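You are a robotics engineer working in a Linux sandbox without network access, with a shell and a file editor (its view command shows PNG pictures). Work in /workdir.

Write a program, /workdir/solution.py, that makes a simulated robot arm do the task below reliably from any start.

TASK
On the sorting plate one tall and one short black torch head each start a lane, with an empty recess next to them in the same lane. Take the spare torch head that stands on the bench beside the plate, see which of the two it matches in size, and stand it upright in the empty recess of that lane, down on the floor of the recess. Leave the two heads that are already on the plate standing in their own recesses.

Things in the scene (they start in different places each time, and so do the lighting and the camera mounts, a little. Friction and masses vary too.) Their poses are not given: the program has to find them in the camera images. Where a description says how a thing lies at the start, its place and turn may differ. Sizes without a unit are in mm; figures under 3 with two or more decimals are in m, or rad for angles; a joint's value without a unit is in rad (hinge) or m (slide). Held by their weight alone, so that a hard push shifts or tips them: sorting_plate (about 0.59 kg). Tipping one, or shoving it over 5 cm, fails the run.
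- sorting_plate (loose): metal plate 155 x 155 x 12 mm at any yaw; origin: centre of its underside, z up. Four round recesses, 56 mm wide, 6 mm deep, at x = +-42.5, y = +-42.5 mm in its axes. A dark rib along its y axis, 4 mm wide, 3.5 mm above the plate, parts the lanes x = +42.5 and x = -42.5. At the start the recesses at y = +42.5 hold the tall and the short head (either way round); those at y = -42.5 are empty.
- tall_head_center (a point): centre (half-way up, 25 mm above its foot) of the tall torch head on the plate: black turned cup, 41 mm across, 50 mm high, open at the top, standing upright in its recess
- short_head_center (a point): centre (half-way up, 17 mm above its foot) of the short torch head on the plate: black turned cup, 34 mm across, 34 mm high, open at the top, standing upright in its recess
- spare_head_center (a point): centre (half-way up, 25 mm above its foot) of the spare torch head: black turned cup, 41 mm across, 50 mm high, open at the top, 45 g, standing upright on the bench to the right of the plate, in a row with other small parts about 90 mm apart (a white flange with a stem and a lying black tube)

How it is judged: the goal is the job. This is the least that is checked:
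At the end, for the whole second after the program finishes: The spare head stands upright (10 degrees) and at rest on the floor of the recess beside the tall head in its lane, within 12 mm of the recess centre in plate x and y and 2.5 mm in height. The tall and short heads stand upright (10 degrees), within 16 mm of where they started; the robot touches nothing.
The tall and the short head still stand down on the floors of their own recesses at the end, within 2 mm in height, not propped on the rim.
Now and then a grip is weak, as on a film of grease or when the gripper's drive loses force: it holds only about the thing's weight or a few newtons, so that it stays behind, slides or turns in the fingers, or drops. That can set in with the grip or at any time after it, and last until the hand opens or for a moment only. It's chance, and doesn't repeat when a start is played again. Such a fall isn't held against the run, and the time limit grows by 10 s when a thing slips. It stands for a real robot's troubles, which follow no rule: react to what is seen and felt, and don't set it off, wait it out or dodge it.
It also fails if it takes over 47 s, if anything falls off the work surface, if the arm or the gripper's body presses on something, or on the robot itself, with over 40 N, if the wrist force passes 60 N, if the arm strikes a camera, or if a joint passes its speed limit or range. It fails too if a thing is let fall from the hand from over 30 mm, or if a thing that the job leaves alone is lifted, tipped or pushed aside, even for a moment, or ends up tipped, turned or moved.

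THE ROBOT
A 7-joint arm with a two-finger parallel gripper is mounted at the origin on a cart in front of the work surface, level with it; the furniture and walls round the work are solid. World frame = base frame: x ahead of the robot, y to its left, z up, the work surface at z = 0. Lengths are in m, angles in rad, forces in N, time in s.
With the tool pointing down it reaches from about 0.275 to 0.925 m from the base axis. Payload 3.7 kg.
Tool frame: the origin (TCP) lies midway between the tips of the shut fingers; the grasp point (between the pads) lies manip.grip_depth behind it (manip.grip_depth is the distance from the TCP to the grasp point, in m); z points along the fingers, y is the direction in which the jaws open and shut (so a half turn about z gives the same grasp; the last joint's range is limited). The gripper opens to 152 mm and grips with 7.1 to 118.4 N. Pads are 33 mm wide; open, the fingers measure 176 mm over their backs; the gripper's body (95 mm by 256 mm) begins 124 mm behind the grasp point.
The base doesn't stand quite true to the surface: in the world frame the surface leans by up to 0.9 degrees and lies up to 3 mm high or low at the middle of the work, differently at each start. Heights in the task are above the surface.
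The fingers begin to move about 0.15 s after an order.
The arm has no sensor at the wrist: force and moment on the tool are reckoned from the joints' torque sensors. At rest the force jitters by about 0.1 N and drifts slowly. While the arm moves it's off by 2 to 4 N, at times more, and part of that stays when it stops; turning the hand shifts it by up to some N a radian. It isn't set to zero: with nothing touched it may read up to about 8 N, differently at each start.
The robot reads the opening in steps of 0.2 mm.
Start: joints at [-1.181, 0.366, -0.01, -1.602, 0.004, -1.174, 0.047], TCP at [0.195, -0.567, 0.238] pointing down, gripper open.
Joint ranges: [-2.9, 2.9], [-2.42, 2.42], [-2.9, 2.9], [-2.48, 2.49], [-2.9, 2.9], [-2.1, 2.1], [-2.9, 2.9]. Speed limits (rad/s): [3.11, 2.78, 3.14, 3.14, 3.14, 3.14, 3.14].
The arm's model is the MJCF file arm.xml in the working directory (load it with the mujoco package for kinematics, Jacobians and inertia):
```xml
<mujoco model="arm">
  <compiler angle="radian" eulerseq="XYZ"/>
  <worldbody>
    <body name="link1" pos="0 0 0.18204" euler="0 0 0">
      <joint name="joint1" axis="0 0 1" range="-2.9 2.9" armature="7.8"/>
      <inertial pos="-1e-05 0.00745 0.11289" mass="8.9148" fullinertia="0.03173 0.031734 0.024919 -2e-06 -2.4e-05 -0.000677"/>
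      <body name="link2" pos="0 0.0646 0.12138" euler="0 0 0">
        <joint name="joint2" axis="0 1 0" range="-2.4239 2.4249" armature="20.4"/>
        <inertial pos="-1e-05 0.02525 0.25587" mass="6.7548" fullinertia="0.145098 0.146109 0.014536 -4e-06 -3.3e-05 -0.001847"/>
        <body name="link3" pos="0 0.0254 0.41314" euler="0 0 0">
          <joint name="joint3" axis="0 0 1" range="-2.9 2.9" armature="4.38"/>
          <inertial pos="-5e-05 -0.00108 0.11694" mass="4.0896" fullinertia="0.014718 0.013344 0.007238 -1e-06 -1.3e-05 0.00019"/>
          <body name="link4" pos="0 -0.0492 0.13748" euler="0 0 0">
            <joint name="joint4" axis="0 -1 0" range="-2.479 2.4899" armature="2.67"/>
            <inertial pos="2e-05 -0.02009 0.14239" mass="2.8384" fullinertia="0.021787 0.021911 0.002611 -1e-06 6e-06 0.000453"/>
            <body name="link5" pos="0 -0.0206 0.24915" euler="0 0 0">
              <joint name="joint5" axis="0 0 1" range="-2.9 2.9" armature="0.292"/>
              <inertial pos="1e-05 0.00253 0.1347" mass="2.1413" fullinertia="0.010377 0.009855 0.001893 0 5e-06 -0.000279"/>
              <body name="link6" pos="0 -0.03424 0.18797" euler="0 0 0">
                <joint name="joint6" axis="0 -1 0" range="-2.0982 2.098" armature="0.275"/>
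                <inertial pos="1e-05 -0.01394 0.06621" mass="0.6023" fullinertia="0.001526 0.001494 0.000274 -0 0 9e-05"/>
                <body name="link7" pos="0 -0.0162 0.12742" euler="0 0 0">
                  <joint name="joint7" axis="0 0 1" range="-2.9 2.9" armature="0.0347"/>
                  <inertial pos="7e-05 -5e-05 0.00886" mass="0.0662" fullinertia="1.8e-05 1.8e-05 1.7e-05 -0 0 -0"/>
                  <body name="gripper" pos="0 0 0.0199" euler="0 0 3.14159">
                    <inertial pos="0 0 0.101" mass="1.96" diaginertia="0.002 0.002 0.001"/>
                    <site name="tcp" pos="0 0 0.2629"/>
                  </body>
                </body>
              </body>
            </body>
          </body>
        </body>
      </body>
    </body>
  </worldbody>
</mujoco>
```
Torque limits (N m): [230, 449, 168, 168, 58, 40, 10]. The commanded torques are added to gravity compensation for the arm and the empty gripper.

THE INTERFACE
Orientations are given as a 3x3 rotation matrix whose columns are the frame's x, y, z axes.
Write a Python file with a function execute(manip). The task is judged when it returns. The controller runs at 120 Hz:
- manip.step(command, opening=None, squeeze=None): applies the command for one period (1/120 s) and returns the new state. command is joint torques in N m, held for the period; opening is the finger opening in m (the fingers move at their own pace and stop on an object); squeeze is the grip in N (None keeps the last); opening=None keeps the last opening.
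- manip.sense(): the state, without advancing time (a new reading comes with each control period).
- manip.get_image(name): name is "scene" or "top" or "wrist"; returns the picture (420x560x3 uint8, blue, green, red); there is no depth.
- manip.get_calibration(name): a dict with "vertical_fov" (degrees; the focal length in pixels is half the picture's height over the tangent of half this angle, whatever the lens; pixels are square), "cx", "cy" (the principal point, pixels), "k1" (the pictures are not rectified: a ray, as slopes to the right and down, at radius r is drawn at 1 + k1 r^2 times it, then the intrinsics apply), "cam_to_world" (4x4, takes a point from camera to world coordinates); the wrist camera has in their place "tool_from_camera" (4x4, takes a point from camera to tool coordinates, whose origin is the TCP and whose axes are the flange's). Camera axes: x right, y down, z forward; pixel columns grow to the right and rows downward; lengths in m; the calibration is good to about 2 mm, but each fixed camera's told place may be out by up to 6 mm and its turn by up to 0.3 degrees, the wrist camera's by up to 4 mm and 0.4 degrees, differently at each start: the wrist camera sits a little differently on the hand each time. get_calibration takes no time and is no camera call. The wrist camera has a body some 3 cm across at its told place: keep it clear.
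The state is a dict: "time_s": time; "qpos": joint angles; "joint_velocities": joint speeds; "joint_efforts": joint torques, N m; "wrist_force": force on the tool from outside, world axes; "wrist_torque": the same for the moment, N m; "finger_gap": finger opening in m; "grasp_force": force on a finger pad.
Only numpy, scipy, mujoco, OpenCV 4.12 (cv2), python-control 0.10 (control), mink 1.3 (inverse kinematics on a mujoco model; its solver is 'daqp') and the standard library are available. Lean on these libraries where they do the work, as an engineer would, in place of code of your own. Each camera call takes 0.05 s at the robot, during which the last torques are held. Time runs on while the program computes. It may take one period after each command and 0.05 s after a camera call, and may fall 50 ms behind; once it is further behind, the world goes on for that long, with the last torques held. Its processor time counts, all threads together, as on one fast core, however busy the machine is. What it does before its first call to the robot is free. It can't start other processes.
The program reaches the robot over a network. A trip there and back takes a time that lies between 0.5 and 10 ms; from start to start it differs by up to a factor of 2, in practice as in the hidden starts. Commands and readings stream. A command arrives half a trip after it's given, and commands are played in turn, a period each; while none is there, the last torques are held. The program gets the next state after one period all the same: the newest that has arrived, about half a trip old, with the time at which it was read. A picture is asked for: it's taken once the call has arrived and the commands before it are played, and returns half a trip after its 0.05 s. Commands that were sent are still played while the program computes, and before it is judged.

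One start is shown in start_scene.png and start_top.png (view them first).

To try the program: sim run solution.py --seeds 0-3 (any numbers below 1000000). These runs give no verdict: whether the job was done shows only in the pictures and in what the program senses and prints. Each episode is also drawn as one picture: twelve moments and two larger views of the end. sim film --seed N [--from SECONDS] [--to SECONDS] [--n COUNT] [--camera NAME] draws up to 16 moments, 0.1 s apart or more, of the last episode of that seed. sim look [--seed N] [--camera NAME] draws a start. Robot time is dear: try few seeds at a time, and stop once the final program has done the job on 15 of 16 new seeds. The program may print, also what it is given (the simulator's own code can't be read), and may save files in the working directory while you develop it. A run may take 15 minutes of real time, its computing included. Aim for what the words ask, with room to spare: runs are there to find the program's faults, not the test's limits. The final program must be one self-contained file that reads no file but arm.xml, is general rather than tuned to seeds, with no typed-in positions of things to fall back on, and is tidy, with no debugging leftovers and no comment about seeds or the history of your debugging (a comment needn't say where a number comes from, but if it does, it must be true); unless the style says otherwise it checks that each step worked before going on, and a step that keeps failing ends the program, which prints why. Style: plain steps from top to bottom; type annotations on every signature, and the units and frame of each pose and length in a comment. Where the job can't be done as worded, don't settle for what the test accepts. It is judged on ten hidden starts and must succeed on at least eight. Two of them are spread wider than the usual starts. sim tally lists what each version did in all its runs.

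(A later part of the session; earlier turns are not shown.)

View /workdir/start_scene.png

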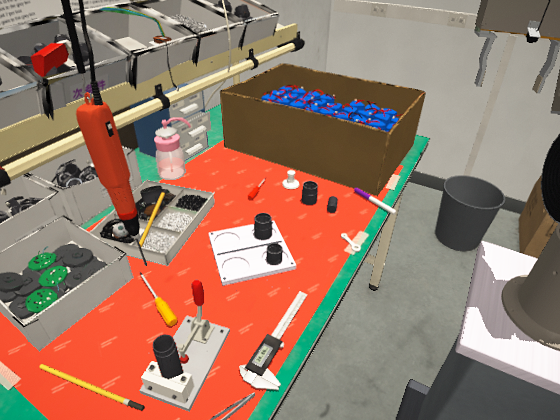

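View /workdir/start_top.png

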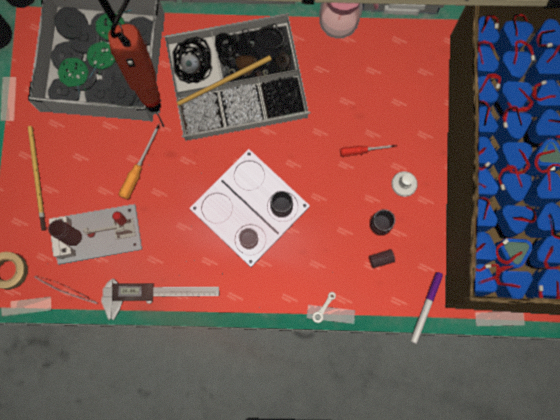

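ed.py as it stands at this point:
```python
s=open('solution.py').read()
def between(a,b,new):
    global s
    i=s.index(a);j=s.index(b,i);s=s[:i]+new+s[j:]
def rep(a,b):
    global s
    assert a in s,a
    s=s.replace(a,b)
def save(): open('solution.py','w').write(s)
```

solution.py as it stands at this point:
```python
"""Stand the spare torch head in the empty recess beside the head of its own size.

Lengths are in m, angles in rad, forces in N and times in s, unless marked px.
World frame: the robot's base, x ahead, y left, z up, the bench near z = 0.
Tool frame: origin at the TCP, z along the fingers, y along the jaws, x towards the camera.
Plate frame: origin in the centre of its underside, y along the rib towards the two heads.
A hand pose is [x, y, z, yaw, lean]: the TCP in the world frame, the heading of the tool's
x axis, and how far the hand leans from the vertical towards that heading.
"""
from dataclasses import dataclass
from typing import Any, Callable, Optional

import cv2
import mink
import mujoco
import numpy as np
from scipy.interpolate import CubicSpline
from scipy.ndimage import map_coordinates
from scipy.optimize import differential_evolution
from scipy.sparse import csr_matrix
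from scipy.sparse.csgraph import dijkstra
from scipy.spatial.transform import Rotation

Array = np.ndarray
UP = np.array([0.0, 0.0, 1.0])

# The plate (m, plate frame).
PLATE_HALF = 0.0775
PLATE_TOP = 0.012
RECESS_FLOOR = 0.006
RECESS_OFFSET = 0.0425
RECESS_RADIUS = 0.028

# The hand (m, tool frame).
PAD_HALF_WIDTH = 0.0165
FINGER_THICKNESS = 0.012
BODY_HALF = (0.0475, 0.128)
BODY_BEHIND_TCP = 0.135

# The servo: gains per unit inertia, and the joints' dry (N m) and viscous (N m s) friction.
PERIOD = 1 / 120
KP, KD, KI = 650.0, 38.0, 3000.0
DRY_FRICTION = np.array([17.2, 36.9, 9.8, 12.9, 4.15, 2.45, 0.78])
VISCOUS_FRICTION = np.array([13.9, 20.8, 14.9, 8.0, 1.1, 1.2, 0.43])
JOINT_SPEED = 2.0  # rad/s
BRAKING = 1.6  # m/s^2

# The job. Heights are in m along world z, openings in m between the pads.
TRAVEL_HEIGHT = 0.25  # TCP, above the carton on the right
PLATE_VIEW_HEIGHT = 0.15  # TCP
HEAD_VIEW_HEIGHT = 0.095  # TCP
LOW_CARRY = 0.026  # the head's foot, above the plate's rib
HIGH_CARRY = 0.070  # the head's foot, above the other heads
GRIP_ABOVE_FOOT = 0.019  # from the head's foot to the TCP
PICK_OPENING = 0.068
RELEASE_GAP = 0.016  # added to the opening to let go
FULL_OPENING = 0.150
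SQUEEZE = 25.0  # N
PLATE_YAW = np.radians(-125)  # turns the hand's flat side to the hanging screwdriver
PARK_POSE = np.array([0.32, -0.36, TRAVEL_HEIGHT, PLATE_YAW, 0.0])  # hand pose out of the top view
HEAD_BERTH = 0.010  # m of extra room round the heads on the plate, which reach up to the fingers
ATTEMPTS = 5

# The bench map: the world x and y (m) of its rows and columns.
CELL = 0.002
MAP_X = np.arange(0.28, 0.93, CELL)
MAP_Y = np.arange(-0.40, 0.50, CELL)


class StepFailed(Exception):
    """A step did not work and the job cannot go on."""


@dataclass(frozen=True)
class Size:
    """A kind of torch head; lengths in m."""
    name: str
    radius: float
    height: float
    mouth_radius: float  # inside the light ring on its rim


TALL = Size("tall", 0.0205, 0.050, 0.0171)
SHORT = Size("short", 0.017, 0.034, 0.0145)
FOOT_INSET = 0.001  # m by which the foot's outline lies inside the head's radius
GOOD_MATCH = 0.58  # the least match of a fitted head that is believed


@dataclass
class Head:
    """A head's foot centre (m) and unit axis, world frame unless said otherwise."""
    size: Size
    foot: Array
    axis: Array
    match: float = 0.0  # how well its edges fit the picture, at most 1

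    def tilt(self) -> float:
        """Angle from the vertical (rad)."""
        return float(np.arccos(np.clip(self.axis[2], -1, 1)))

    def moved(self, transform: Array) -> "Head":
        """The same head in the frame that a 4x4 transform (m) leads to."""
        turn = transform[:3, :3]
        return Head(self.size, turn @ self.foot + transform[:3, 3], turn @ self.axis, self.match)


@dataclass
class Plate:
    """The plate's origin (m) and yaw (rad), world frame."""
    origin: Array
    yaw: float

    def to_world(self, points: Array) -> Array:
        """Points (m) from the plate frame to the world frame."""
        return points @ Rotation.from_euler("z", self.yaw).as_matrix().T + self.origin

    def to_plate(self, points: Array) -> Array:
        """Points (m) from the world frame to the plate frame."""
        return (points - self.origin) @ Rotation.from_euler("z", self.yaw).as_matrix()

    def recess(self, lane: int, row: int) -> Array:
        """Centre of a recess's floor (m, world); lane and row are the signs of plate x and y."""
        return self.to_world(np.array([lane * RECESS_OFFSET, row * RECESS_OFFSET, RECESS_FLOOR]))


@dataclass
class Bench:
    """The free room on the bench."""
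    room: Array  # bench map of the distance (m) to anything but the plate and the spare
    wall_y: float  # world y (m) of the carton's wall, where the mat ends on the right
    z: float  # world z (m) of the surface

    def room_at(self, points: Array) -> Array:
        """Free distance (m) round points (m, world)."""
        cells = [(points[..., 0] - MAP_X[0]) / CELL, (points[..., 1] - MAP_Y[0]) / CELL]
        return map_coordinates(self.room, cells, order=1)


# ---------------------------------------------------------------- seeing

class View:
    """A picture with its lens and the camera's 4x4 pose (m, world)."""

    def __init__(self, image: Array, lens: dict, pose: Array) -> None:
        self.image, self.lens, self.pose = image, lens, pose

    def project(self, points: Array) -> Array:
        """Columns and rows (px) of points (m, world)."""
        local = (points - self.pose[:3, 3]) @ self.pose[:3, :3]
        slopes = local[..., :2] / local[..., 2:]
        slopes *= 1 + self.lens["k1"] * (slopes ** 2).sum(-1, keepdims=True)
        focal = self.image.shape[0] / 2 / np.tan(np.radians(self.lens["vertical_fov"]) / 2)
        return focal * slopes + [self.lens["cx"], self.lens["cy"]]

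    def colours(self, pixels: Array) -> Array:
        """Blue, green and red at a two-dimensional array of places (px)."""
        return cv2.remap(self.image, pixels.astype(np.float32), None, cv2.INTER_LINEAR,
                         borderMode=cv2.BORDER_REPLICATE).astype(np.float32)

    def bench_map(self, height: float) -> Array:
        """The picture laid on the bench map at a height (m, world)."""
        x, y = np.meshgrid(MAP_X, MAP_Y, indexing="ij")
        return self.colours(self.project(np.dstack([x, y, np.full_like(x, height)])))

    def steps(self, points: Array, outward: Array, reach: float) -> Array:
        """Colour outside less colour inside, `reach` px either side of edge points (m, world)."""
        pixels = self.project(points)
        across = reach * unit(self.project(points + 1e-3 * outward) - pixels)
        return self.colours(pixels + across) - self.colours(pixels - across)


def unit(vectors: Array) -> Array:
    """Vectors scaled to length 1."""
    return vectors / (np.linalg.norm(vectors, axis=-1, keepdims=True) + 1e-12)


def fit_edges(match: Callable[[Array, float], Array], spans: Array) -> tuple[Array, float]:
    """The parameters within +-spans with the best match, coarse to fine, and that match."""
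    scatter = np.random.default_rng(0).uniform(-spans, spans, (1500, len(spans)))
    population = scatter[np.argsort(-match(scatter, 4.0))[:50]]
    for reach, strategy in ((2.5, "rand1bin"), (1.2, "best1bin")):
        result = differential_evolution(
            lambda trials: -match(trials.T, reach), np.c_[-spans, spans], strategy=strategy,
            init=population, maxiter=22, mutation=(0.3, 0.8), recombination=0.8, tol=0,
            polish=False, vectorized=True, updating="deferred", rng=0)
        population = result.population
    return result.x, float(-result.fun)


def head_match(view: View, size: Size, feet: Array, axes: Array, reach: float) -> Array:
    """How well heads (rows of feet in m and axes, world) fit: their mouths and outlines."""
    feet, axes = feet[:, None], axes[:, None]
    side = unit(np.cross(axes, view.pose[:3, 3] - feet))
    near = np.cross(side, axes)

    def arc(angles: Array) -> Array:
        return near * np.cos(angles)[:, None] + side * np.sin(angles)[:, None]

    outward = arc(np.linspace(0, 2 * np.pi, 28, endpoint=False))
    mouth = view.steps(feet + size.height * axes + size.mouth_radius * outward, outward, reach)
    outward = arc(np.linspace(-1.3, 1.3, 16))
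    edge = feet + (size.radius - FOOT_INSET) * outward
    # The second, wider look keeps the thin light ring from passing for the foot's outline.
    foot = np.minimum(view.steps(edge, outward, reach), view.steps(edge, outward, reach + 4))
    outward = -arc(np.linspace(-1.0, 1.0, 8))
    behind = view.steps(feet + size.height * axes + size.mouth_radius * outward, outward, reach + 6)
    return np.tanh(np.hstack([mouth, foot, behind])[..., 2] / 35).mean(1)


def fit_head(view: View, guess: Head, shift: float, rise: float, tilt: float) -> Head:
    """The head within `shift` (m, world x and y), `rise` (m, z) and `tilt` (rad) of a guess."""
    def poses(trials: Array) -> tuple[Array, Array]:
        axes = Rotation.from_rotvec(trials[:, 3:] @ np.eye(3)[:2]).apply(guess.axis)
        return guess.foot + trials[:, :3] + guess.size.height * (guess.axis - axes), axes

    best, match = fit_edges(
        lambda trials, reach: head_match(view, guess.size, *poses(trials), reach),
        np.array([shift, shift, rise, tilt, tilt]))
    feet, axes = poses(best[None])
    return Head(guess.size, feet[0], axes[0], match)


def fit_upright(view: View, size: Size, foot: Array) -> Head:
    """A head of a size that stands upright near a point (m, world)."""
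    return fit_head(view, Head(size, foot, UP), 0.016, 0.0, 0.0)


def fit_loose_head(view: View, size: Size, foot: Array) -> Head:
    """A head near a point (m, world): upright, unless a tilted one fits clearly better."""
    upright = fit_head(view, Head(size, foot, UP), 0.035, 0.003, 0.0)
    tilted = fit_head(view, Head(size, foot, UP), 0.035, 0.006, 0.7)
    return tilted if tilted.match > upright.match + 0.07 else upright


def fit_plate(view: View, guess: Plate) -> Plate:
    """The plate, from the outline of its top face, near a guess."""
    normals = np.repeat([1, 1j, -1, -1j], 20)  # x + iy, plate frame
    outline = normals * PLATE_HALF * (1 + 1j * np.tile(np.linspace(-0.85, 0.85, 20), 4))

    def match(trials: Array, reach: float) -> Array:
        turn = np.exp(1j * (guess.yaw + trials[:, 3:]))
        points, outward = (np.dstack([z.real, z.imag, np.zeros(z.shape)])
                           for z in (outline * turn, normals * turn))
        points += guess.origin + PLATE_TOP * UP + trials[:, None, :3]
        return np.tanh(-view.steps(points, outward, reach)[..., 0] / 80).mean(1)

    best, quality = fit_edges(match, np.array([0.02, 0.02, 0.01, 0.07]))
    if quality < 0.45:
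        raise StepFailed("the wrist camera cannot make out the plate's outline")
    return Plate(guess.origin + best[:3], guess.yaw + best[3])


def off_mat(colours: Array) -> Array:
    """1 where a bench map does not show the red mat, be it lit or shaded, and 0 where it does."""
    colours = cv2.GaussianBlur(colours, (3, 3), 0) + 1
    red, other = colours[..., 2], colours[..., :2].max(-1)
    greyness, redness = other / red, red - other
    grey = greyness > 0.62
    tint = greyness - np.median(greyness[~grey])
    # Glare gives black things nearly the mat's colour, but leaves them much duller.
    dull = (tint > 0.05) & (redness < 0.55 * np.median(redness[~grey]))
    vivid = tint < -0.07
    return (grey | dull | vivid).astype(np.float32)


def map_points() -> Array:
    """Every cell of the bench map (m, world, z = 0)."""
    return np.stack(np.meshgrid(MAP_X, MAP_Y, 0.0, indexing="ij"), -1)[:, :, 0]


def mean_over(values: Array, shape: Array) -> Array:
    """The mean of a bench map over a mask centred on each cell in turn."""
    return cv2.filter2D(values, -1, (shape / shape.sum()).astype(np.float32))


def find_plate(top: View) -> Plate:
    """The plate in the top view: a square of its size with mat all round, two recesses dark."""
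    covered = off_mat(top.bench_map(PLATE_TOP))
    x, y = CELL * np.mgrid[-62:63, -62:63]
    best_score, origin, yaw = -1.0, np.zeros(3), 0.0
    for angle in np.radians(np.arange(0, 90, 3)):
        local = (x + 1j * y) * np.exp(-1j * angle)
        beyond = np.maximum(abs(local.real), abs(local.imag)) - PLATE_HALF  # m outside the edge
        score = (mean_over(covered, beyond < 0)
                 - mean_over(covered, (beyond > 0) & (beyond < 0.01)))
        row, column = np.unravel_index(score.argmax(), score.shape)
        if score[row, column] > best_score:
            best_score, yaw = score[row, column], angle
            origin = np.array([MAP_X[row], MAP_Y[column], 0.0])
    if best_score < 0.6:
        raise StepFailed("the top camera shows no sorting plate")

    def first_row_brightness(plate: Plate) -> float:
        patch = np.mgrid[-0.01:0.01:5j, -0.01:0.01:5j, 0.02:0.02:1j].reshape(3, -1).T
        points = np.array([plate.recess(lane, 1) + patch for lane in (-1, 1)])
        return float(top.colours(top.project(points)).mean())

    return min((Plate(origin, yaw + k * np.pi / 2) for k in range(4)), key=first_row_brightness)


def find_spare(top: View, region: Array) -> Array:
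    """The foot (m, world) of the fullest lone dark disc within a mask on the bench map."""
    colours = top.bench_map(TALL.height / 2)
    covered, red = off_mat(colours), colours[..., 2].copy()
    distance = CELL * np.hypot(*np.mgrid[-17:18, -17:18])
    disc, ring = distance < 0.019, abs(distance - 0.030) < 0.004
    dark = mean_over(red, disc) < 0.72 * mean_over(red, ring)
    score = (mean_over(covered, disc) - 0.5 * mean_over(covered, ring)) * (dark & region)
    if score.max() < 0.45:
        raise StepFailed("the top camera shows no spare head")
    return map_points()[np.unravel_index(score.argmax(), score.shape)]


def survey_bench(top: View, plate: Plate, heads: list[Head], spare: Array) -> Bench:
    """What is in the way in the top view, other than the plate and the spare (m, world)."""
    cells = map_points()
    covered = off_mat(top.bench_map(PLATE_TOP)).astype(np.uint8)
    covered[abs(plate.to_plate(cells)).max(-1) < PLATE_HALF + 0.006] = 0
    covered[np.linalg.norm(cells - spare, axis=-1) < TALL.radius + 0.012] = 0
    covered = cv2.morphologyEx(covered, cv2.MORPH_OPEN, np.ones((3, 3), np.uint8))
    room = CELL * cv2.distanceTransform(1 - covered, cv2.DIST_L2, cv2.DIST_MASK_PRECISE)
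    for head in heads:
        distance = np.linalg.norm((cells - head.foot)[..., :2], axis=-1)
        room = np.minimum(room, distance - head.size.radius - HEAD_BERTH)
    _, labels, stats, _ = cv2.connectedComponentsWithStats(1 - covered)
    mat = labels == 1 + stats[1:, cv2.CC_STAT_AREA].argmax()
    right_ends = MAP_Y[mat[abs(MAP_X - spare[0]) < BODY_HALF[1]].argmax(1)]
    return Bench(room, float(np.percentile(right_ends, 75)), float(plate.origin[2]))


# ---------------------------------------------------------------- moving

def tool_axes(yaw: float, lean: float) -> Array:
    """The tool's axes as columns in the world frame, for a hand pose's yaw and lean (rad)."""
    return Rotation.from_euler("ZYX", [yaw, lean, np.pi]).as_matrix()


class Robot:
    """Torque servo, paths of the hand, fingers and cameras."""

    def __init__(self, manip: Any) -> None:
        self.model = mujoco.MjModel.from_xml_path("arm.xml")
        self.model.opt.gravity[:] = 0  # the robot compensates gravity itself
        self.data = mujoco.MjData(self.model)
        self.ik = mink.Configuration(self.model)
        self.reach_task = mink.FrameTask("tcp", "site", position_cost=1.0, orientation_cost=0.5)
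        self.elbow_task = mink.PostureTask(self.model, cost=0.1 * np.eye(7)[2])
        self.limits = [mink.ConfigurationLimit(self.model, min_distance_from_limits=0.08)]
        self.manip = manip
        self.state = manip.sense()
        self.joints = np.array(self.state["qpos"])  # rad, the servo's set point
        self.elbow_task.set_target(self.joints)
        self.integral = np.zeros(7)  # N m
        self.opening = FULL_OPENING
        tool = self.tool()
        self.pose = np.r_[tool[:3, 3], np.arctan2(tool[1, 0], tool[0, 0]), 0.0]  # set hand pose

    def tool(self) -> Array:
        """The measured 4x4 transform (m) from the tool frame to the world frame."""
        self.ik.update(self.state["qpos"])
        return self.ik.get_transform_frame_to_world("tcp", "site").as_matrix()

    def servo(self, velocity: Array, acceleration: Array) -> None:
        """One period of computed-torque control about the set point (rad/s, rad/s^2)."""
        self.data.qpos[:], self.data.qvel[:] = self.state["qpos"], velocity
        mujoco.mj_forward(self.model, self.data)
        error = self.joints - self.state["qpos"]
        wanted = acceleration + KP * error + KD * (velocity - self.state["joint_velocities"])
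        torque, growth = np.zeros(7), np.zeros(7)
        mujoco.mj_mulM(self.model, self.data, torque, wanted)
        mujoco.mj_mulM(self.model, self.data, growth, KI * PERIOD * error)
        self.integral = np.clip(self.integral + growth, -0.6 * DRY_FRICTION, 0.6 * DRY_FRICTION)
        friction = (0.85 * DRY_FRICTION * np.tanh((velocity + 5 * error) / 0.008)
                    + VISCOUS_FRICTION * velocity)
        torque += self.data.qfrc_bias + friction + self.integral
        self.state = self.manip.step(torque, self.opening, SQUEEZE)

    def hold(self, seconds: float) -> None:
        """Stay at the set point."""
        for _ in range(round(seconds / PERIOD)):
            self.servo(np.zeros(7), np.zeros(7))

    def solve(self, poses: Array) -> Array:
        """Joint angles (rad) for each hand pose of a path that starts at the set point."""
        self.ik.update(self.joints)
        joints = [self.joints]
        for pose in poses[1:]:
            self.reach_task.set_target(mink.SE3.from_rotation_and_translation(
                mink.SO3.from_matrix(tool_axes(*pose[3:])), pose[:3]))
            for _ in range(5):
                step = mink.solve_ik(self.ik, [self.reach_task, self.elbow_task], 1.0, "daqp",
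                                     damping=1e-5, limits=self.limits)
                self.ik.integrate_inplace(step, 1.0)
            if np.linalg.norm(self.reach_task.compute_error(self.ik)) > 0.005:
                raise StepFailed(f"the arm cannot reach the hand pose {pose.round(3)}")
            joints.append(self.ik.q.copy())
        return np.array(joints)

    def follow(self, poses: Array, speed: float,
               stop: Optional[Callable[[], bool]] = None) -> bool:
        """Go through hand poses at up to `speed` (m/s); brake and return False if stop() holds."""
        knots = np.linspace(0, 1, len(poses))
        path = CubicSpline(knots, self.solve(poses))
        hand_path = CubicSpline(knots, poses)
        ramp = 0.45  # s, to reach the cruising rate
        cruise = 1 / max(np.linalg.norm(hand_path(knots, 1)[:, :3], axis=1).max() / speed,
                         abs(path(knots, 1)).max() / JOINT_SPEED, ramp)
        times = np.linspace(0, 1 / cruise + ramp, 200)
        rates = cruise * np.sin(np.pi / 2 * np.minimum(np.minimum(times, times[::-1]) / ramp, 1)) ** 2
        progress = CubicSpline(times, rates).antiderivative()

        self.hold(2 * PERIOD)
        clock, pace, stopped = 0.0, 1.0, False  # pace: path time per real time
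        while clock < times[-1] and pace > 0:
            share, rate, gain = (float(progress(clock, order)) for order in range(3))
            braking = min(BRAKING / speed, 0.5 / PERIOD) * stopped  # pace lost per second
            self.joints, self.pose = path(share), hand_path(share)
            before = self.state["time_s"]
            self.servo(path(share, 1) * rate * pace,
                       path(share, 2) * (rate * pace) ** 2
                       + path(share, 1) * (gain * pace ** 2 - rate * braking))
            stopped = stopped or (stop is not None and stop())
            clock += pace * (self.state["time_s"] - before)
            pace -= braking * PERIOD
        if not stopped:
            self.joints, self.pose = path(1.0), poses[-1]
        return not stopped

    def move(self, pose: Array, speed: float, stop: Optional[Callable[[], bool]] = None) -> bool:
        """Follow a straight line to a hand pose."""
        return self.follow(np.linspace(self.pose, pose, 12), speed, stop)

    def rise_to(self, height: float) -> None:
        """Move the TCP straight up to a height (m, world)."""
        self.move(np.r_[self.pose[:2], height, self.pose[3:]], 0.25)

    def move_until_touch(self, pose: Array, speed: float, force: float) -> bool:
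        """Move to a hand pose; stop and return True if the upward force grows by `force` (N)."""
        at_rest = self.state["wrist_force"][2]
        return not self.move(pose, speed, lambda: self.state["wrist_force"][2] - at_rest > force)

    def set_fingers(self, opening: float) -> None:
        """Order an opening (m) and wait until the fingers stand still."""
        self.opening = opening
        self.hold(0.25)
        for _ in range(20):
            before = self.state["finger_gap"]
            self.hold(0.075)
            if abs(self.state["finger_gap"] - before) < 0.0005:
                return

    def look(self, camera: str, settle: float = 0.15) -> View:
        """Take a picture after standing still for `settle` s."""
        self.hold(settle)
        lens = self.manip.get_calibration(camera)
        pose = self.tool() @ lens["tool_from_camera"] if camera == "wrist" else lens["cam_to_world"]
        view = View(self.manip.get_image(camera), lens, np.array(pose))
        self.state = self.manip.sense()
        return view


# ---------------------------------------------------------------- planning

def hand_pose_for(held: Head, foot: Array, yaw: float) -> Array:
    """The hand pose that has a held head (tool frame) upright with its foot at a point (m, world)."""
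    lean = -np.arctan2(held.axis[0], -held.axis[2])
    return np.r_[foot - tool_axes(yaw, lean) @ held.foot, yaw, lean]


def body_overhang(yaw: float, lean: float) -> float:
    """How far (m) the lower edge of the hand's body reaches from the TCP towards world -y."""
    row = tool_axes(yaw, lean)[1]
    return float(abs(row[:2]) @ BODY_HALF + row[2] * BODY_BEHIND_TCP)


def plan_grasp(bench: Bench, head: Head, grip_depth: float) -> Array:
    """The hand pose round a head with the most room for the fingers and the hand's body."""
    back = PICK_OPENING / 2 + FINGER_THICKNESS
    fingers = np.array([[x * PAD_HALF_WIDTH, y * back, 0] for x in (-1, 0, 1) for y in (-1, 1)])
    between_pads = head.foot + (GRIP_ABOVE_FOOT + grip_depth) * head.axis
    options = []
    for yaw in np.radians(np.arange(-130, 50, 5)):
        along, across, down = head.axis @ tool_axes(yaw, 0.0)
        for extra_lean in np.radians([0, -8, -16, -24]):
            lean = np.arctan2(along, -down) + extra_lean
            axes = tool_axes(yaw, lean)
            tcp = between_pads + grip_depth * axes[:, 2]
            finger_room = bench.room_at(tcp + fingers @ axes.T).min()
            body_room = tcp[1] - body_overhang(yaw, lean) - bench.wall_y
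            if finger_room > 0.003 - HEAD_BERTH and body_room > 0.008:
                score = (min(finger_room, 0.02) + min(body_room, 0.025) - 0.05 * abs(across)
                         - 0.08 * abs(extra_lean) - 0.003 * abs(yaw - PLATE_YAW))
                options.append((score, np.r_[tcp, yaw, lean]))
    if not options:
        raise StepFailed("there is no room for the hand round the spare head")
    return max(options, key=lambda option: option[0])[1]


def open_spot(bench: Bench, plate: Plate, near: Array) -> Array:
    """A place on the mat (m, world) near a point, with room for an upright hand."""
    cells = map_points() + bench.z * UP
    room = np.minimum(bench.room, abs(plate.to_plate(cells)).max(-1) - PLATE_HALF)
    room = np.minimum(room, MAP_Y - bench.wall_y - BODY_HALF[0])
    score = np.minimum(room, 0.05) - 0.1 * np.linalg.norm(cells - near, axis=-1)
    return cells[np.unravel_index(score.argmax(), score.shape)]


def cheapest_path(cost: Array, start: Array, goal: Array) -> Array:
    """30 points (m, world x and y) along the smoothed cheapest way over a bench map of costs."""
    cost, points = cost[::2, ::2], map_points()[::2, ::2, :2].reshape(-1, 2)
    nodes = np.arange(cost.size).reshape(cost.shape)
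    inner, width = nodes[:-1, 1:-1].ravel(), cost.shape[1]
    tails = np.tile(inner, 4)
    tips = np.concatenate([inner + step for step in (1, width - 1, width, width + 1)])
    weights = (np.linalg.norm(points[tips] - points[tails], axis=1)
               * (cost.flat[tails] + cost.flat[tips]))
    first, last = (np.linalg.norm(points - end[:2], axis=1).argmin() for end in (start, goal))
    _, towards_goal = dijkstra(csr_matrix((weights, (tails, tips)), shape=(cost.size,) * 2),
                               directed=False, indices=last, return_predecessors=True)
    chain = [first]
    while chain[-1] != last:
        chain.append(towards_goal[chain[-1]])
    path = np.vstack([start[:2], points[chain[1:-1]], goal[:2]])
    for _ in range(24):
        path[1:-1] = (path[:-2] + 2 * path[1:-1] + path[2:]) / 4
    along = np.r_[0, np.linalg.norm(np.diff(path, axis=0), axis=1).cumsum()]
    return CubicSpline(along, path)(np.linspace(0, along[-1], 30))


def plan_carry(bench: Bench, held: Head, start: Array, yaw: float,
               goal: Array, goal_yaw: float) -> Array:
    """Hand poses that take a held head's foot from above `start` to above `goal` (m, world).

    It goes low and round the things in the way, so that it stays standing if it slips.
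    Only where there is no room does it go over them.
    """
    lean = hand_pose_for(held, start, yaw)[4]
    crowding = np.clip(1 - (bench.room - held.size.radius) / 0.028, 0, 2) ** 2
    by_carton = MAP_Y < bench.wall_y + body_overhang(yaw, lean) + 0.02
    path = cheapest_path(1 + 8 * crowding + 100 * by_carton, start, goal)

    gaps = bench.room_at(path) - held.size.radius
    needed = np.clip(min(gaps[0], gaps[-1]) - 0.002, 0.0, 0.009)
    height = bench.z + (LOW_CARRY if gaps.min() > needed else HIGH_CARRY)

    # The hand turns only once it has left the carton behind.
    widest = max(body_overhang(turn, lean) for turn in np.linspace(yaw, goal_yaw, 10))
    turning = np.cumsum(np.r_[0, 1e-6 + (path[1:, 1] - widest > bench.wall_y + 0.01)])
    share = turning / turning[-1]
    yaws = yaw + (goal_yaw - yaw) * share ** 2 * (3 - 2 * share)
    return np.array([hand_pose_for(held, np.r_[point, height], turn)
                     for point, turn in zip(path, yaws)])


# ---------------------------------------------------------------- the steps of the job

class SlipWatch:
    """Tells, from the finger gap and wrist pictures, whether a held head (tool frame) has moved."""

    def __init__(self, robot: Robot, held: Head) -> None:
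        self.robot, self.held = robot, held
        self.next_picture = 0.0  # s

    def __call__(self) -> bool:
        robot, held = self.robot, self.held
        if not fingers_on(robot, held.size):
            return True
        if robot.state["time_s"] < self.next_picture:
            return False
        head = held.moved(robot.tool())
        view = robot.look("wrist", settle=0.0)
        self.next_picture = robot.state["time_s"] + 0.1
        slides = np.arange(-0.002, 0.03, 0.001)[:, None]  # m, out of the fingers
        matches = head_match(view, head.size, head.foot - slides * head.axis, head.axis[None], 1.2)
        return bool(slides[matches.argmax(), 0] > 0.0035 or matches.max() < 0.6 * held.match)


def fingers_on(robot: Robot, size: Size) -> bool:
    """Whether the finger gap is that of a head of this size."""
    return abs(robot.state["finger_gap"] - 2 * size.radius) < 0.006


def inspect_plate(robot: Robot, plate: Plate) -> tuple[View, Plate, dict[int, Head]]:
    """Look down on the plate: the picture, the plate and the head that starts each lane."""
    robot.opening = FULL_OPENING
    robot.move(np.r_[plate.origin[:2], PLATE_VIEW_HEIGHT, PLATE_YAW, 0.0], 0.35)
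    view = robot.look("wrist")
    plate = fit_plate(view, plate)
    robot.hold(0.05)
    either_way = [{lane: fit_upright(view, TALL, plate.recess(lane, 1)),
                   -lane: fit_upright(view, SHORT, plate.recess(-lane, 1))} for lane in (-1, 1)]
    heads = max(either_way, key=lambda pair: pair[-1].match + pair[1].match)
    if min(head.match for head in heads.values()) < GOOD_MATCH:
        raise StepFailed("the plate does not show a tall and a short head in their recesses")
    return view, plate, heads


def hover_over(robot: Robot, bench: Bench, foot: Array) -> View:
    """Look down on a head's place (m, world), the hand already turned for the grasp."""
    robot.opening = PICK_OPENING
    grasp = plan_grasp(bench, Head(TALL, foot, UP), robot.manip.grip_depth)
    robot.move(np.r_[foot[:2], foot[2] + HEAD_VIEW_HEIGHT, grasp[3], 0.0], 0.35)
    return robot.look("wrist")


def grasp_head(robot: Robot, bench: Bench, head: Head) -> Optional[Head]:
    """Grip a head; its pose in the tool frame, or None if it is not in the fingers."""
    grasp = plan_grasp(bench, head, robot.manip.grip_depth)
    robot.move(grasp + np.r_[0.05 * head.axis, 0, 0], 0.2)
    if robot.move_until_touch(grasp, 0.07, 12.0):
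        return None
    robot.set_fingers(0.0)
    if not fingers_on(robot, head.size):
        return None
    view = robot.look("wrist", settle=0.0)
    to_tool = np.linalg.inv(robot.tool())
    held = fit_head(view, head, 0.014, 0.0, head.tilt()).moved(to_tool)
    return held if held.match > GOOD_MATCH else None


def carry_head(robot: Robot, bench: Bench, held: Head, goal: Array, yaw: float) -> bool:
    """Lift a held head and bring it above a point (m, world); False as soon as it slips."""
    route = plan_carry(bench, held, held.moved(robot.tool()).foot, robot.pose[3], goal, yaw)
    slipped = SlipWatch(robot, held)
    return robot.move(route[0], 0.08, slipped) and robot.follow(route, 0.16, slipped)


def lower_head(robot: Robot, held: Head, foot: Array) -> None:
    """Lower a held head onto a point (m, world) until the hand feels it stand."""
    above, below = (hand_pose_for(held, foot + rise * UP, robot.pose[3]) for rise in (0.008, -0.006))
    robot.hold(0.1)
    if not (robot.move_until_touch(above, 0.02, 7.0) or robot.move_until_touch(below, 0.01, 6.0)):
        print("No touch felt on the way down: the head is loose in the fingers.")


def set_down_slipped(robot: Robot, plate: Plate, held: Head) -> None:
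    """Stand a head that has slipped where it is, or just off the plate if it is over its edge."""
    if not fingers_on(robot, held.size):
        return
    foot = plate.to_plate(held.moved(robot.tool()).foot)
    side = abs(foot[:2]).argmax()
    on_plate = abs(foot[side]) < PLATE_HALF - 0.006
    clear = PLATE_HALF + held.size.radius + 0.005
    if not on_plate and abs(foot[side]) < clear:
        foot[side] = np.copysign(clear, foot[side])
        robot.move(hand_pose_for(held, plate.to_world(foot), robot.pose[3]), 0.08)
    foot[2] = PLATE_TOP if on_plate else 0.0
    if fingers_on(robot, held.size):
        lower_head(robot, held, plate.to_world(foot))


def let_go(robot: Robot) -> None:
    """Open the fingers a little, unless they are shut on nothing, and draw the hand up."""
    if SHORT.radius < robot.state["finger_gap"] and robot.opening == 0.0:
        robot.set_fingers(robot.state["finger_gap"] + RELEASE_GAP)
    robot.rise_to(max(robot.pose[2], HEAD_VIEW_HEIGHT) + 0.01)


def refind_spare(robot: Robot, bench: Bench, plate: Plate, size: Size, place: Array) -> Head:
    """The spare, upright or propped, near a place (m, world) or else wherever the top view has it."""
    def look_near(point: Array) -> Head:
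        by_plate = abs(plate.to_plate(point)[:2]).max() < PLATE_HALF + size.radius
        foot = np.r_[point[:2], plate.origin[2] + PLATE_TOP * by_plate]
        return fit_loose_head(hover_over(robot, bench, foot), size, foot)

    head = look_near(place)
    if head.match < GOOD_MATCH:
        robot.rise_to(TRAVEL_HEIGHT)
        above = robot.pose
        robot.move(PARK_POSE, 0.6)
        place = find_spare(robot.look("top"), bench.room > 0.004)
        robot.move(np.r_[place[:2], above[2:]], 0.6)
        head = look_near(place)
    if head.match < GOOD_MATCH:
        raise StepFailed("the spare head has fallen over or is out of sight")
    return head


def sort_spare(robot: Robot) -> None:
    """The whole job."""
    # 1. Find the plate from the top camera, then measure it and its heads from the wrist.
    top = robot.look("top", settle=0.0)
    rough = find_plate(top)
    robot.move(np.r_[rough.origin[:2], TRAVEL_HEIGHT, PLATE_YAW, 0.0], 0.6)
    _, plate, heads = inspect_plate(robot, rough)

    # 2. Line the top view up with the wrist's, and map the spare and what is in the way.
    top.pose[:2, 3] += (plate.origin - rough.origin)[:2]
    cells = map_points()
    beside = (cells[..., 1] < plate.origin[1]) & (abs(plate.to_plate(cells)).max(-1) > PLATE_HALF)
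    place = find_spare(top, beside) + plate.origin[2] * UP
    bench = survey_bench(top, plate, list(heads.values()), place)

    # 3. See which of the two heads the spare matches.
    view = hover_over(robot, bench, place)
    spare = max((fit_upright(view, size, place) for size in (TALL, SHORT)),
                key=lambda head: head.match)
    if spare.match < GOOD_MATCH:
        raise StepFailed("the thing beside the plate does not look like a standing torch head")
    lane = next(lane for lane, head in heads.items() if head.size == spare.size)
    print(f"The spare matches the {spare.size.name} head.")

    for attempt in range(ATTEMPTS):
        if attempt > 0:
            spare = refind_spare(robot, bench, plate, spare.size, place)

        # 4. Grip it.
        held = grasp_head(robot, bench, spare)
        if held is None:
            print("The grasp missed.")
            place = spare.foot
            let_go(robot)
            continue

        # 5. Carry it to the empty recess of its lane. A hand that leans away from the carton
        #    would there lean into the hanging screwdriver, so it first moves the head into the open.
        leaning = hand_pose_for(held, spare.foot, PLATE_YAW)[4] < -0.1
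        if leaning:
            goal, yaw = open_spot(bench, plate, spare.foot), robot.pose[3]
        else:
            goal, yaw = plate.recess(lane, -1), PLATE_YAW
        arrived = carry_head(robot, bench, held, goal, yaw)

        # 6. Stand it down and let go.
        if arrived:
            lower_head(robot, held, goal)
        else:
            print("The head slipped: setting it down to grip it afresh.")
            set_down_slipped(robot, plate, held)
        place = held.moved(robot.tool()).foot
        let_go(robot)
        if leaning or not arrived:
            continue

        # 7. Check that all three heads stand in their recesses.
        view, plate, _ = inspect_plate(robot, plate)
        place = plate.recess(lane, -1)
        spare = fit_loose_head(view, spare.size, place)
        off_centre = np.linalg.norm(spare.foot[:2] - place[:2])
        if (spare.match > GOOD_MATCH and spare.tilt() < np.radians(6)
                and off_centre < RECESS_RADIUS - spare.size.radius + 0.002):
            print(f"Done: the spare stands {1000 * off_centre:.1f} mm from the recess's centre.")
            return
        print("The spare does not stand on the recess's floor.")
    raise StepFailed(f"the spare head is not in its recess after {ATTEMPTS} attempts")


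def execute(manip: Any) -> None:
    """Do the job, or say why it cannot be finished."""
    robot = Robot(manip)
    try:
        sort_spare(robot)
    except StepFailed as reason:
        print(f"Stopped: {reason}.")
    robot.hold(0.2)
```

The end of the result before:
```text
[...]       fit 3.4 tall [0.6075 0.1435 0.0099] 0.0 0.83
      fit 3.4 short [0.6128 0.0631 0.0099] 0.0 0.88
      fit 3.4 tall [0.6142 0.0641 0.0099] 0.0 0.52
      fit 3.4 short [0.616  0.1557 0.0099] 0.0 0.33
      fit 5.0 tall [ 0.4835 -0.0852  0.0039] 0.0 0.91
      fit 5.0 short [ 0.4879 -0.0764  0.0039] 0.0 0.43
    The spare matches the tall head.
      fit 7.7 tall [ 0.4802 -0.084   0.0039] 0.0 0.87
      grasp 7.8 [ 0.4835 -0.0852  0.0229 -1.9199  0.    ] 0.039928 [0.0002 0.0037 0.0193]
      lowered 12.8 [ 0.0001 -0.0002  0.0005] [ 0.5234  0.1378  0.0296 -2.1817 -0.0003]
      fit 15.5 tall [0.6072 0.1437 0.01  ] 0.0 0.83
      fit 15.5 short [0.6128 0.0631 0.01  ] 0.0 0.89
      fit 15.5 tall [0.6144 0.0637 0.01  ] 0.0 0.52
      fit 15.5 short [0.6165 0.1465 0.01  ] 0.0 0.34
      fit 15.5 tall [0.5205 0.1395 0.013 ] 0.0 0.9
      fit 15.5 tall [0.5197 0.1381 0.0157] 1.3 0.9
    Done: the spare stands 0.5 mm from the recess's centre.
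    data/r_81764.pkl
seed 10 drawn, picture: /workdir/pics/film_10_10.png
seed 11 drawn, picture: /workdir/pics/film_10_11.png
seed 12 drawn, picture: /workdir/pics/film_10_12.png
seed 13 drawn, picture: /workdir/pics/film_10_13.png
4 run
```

```bash
cd /workdir; cat > plot2.py <<'E'
import pickle,sys,numpy as np,cv2
import matplotlib; matplotlib.use('Agg'); import matplotlib.pyplot as P
f,A=P.subplots(len(sys.argv)-1,figsize=(18,12),squeeze=False)
for a,n in zip(A[:,0],sys.argv[1:]):
    S,L=pickle.load(open(f'data/r_{n}.pkl','rb'));L=[l for l in L if l[0]['time_s']>6];t=np.array([l[0]['time_s'] for l in L])
    a.plot(t,[(l[0]['wrist_force'][2],l[0]['grasp_force'],l[2][2]*500,l[0]['finger_gap']*500) for l in L]);a.set_ylim(-10,30);a.grid();a.set_title(n)
P.tight_layout();P.savefig('m2.png')
E
python3 plot2.py 17001 3405 35217
```

View /workdir/m2.png

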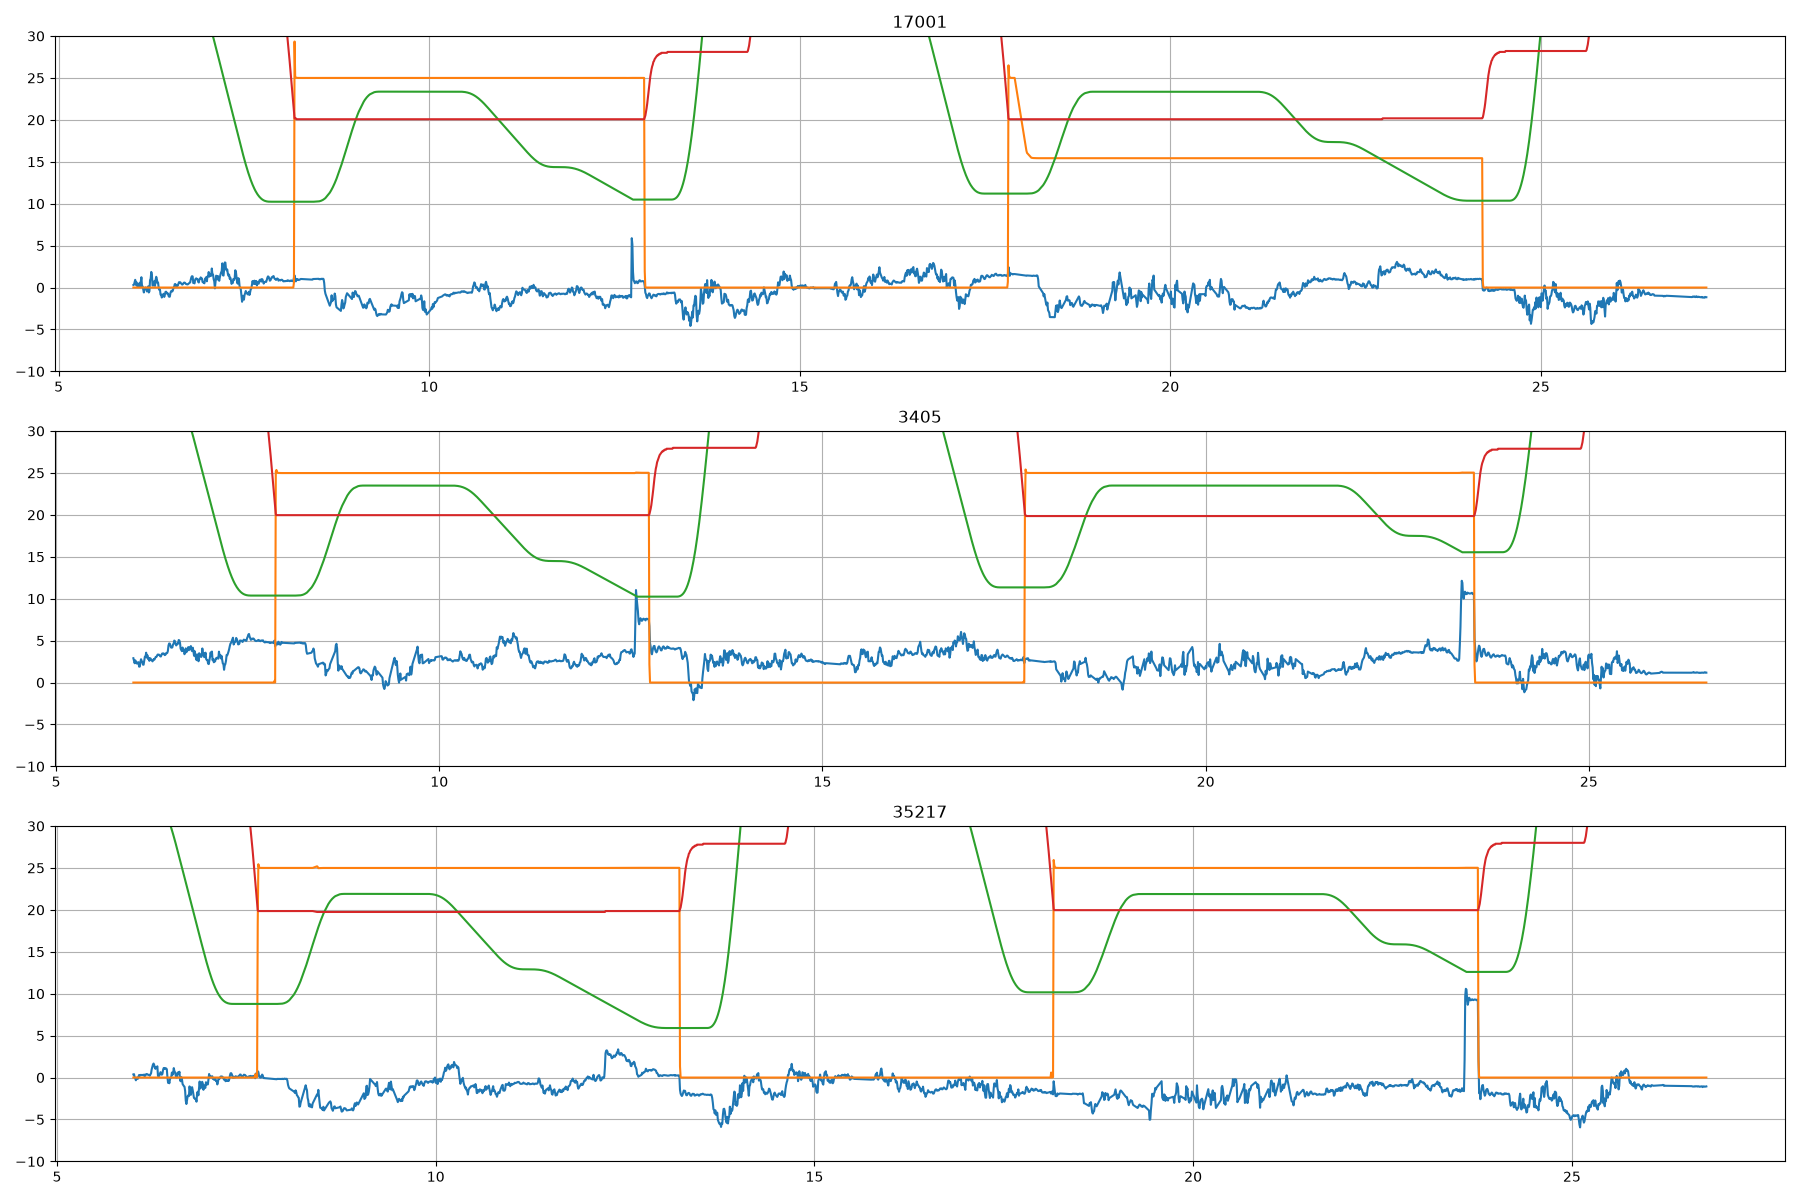

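```bash
cd /workdir; python3 - <<'E'
from ed import *
rep('''RECESS_FLOOR]))

''','''RECESS_FLOOR]))

    def resting_height(self, head: Head) -> float:
        """World z (m) of a head's foot centre when it rests on the plate or bench under it."""
        angles = np.linspace(0, 2 * np.pi, 24)
        outward = np.c_[np.cos(angles), np.sin(angles), np.zeros(24)]
        local = abs(self.to_plate(head.foot + 0.7 * head.size.radius * outward)[:, :2])
        in_recess = np.linalg.norm(local - RECESS_OFFSET, axis=1) < RECESS_RADIUS
        surface = np.where(in_recess, RECESS_FLOOR, PLATE_TOP * (local.max(1) < PLATE_HALF))
        return float(self.origin[2] + (surface + head.size.radius * outward @ head.axis).max())

''')
between("def fit_loose_head","def fit_plate(",'''def fit_loose_head(view: View, plate: Plate, size: Size, place: Array) -> Head:
    """A head resting near a point (m, world): upright, unless a tilted one fits clearly better."""
    guess = Head(size, np.r_[place[:2], plate.origin[2] + 0.008], UP)
    fits = []
    for tilt in (0.0, 0.7):
        head = fit_head(view, guess, 0.035, 0.008, tilt)
        head.foot[2] = plate.resting_height(head)
        fits.append(fit_head(view, head, 0.006, 0.0, tilt / 4))
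    upright, tilted = fits
    return tilted if tilted.match > upright.match + 0.07 else upright


''')
between("        by_plate = abs(","\n    head = look_near(place)","""        view = hover_over(robot, bench, np.r_[point[:2], bench.z + PLATE_TOP])
        return fit_loose_head(view, plate, size, point)
""")
rep("fit_loose_head(view, spare.size, place)","fit_loose_head(view, plate, spare.size, place)")
rep("ATTEMPTS = 5\n","ATTEMPTS = 5\nTIME_LIMIT, SLIP_ALLOWANCE, ATTEMPT_TIME = 47.0, 10.0, 13.0  # s\n")
rep('''    for attempt in range(ATTEMPTS):
''','''    deadline = TIME_LIMIT
    for attempt in range(ATTEMPTS):
        if robot.state["time_s"] + ATTEMPT_TIME > deadline:
            raise StepFailed("there is no time left for another attempt")
''')
rep("            set_down_slipped(robot, plate, held)\n","            deadline += SLIP_ALLOWANCE\n            set_down_slipped(robot, plate, held)\n")
save()
E
cat > inj.py <<'E'

# ---- dev only: slacken the fingers once, at a set distance from the plate's edge
_ip=inspect_plate;_sv2=Robot.servo;ST={}
def inspect_plate(r,p):
    o=_ip(r,p);ST['p']=o[1];return o
def _servo2(s,v,a):
    t=s.state['time_s']
    if 't' not in ST and s.opening==0 and s.pose[2]>.04 and abs(ST['p'].to_plate(s.pose[:3])[:2]).max()-PLATE_HALF<EDGE:
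        ST['t']=t;ST['g']=s.state['finger_gap']+.0015;print('  INJECT',t)
    if 't' in ST and s.opening>0: ST['off']=1
    if 't' in ST and 'off' not in ST and t<ST['t']+DUR:
        s.opening=ST['g'];_sv2(s,v,a);s.opening=0.0
    else: _sv2(s,v,a)
Robot.servo=_servo2
E
mk(){ (cat solution.py wrap.py inj.py; echo "EDGE=$1;DUR=$2") > dev.py; }
mk 0.055 9; sim run dev.py --seeds 105; mk 0.03 0.15; sim run dev.py --seeds 110; mk 0.008 9; sim run dev.py --seeds 106
```

```text
seed 105: ran (27.61 s, 1.98 s of it while the program computed)
  peaks (forces smoothed over 0.04 s; joint_speed as a share of its limit): {'wrist_N': 8.65, 'joint_speed': 0.64}
  printed:
      fit 3.5 tall [0.5382 0.2394 0.0112] 0.0 0.88
      fit 3.5 short [0.6218 0.2432 0.0112] 0.0 0.96
      fit 3.5 tall [0.621  0.242  0.0112] 0.0 0.64
      fit 3.5 short [0.5458 0.2291 0.0112] 0.0 0.33
      fit 5.3 tall [ 0.4995 -0.0371  0.0052] 0.0 0.94
      fit 5.3 short [ 0.5056 -0.0283  0.0052] 0.0 0.38
    The spare matches the tall head.
      fit 8.0 tall [ 0.4956 -0.0345  0.0052] 0.0 0.91
      grasp 8.1 [ 0.4995 -0.0371  0.0242 -2.1817  0.    ] 0.039928 [-0.0002  0.0051  0.0193]
      INJECT 10.05
    The head slipped: setting it down to grip it afresh.
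    No touch felt on the way down: the head is loose in the fingers.
      lowered 13.3 [ 0.0002 -0.0003 -0.0055] [ 0.5401  0.1257  0.0305 -2.1817 -0.0002]
      fit 15.8 tall [0.5358 0.1276 0.0212] 0.0 0.94
      fit 15.8 tall [0.5361 0.1283 0.0172] 0.0 0.94
      fit 15.8 tall [0.5351 0.127  0.0211] 1.1 0.95
      fit 15.8 tall [0.5351 0.1276 0.0176] 1.4 0.95
      fit 18.6 tall [0.5322 0.1309 0.0172] 0.0 0.9
      grasp 18.7 [ 0.5361  0.1283  0.0362 -2.1817  0.    ] 0.040145 [0.0001 0.0052 0.0193]
      lowered 22.9 [ 0.0001 -0.0004 -0.0001] [ 0.5456  0.153   0.0303 -2.1817 -0.0004]
      fit 25.5 tall [0.5381 0.2396 0.0112] 0.0 0.89
      fit 25.5 short [0.6216 0.2434 0.0112] 0.0 0.96
      fit 25.5 tall [0.6203 0.2417 0.0112] 0.0 0.61
      fit 25.5 short [0.5303 0.2478 0.0112] 0.0 0.3
      fit 25.5 tall [0.5444 0.1527 0.0211] 0.0 0.69
      fit 25.5 tall [0.5429 0.1556 0.0112] 0.0 0.89
      fit 25.5 tall [0.5436 0.1543 0.0197] 2.0 0.95
      fit 25.5 tall [0.5433 0.1541 0.0119] 2.1 0.95
    Done: the spare stands 1.8 mm from the recess's centre.
    data/r_43538.pkl
seed 105 drawn, picture: /workdir/pics/film_11_105.png
1 run
seed 110: ran (34.13 s, 2.3 s of it while the program computed)
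  peaks (forces smoothed over 0.04 s; joint_speed as a share of its limit): {'wrist_N': 6.77, 'joint_speed': 0.66}
  printed:
      fit 3.6 tall [0.5125 0.2586 0.0112] 0.0 0.62
      fit 3.6 short [0.5957 0.277  0.0112] 0.0 0.34
      fit 3.6 tall [0.5963 0.272  0.0112] 0.0 0.98
      fit 3.6 short [0.5115 0.2691 0.0112] 0.0 0.97
      fit 5.2 tall [ 0.5276 -0.0047  0.0052] 0.0 0.99
      fit 5.2 short [0.5282 0.006  0.0052] 0.0 0.38
    The spare matches the tall head.
      fit 7.9 tall [ 0.5265 -0.0044  0.0052] 0.0 0.97
      grasp 8.0 [ 0.5276 -0.0047  0.0242 -2.1817  0.    ] 0.039494 [0.0002 0.0016 0.0193]
    The head slipped: setting it down to grip it afresh.
    No touch felt on the way down: the head is loose in the fingers.
      lowered 11.6 [ 0.     -0.0002 -0.0056] [ 0.5275 -0.005   0.0185 -2.1817 -0.0004]
      fit 14.1 tall [ 0.5266 -0.0034  0.0054] 0.0 0.99
      fit 14.1 tall [ 0.5266 -0.0034  0.0052] 0.0 0.99
      fit 14.1 tall [ 0.5272 -0.0037  0.0056] 1.0 0.99
      fit 14.1 tall [ 0.5272 -0.0037  0.0056] 0.9 0.99
      fit 16.9 tall [ 0.5253 -0.0029  0.0052] 0.0 0.97
      grasp 16.9 [ 0.5266 -0.0034  0.0242 -2.1817  0.    ] 0.039277 [0.0002 0.0017 0.0193]
      INJECT 19.1583
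    The head slipped: setting it down to grip it afresh.
      lowered 20.0 [-0.0005 -0.0003  0.0127] [ 0.6007  0.1783  0.0491 -2.1817 -0.0005]
      fit 22.5 tall [0.6001 0.184  0.0053] 0.0 0.66
      fit 22.5 tall [0.5998 0.183  0.0112] 0.0 0.65
      fit 22.5 tall [0.5993 0.1694 0.0128] 14.9 0.99
      fit 22.5 tall [0.5991 0.1689 0.0164] 14.5 0.99
      fit 25.3 tall [0.5969 0.1691 0.0164] 14.6 0.98
      grasp 25.4 [ 0.5989  0.1737  0.0348 -1.5708 -0.2526] 0.039928 [0.0004 0.0019 0.0193]
      lowered 29.4 [ 0.0001 -0.0002  0.0011] [ 0.6012  0.1852  0.0316 -2.1817  0.0032]
      fit 32.0 tall [0.5133 0.2594 0.0113] 0.0 0.61
      fit 32.0 short [0.5945 0.2818 0.0113] 0.0 0.31
      fit 32.0 tall [0.5963 0.2721 0.0113] 0.0 0.98
      fit 32.0 short [0.5116 0.2691 0.0113] 0.0 0.97
      fit 32.0 tall [0.6001 0.1863 0.0093] 0.0 0.97
      fit 32.0 tall [0.5998 0.1863 0.0113] 0.0 0.97
      fit 32.0 tall [0.6003 0.1852 0.0121] 1.5 0.98
      fit 32.0 tall [0.6005 0.1852 0.0119] 1.5 0.98
    Done: the spare stands 0.4 mm from the recess's centre.
    data/r_58881.pkl
seed 110 drawn, picture: /workdir/pics/film_12_110.png
1 run
seed 106: ran (27.27 s, 1.93 s of it while the program computed)
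  peaks (forces smoothed over 0.04 s; joint_speed as a share of its limit): {'wrist_N': 9.23, 'joint_speed': 0.64}
  printed:
      fit 3.6 tall [0.5332 0.2493 0.0104] 0.0 0.49
      fit 3.6 short [0.6175 0.2517 0.0104] 0.0 0.42
      fit 3.6 tall [0.6169 0.2412 0.0104] 0.0 0.85
      fit 3.6 short [0.532  0.2605 0.0104] 0.0 0.85
      fit 5.0 tall [0.5094 0.0303 0.0044] 0.0 0.83
      fit 5.0 short [0.5107 0.0246 0.0044] 0.0 0.3
    The spare matches the tall head.
      fit 7.8 tall [0.5075 0.0306 0.0044] 0.0 0.84
      grasp 7.8 [ 0.5094  0.0303  0.0234 -2.1817  0.    ] 0.039494 [0.0011 0.0018 0.0193]
      INJECT 9.7833
    The head slipped: setting it down to grip it afresh.
    No touch felt on the way down: the head is loose in the fingers.
      lowered 13.1 [ 0.0001 -0.0002 -0.0055] [ 0.5989  0.1593  0.0297 -2.1817 -0.0002]
      fit 15.5 tall [0.5943 0.1543 0.0134] 0.0 0.87
      fit 15.5 tall [0.5945 0.1549 0.0104] 0.0 0.86
      fit 15.5 tall [0.5942 0.154  0.0125] 0.7 0.87
      fit 15.5 tall [0.5944 0.1544 0.0106] 0.6 0.87
      fit 18.4 tall [0.5928 0.1556 0.0104] 0.0 0.87
      grasp 18.4 [ 0.5945  0.1549  0.0294 -2.1817  0.    ] 0.039494 [0.0006 0.0019 0.0194]
      lowered 22.6 [ 0.0001 -0.0003  0.    ] [ 0.5992  0.1602  0.0297 -2.1817 -0.0002]
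      fit 25.2 tall [0.533  0.2501 0.0104] 0.0 0.48
      fit 25.2 short [0.6172 0.2514 0.0104] 0.0 0.43
      fit 25.2 tall [0.6168 0.2413 0.0104] 0.0 0.81
      fit 25.2 short [0.5321 0.2606 0.0104] 0.0 0.87
      fit 25.2 tall [0.5974 0.1608 0.0121] 0.0 0.92
      fit 25.2 tall [0.5977 0.1608 0.0104] 0.0 0.91
      fit 25.2 tall [0.5974 0.161  0.0119] 0.2 0.92
      fit 25.2 tall [0.5977 0.1609 0.0104] 0.2 0.91
    Done: the spare stands 0.4 mm from the recess's centre.
    data/r_88964.pkl
seed 106 drawn, picture: /workdir/pics/film_13_106.png
1 run
```

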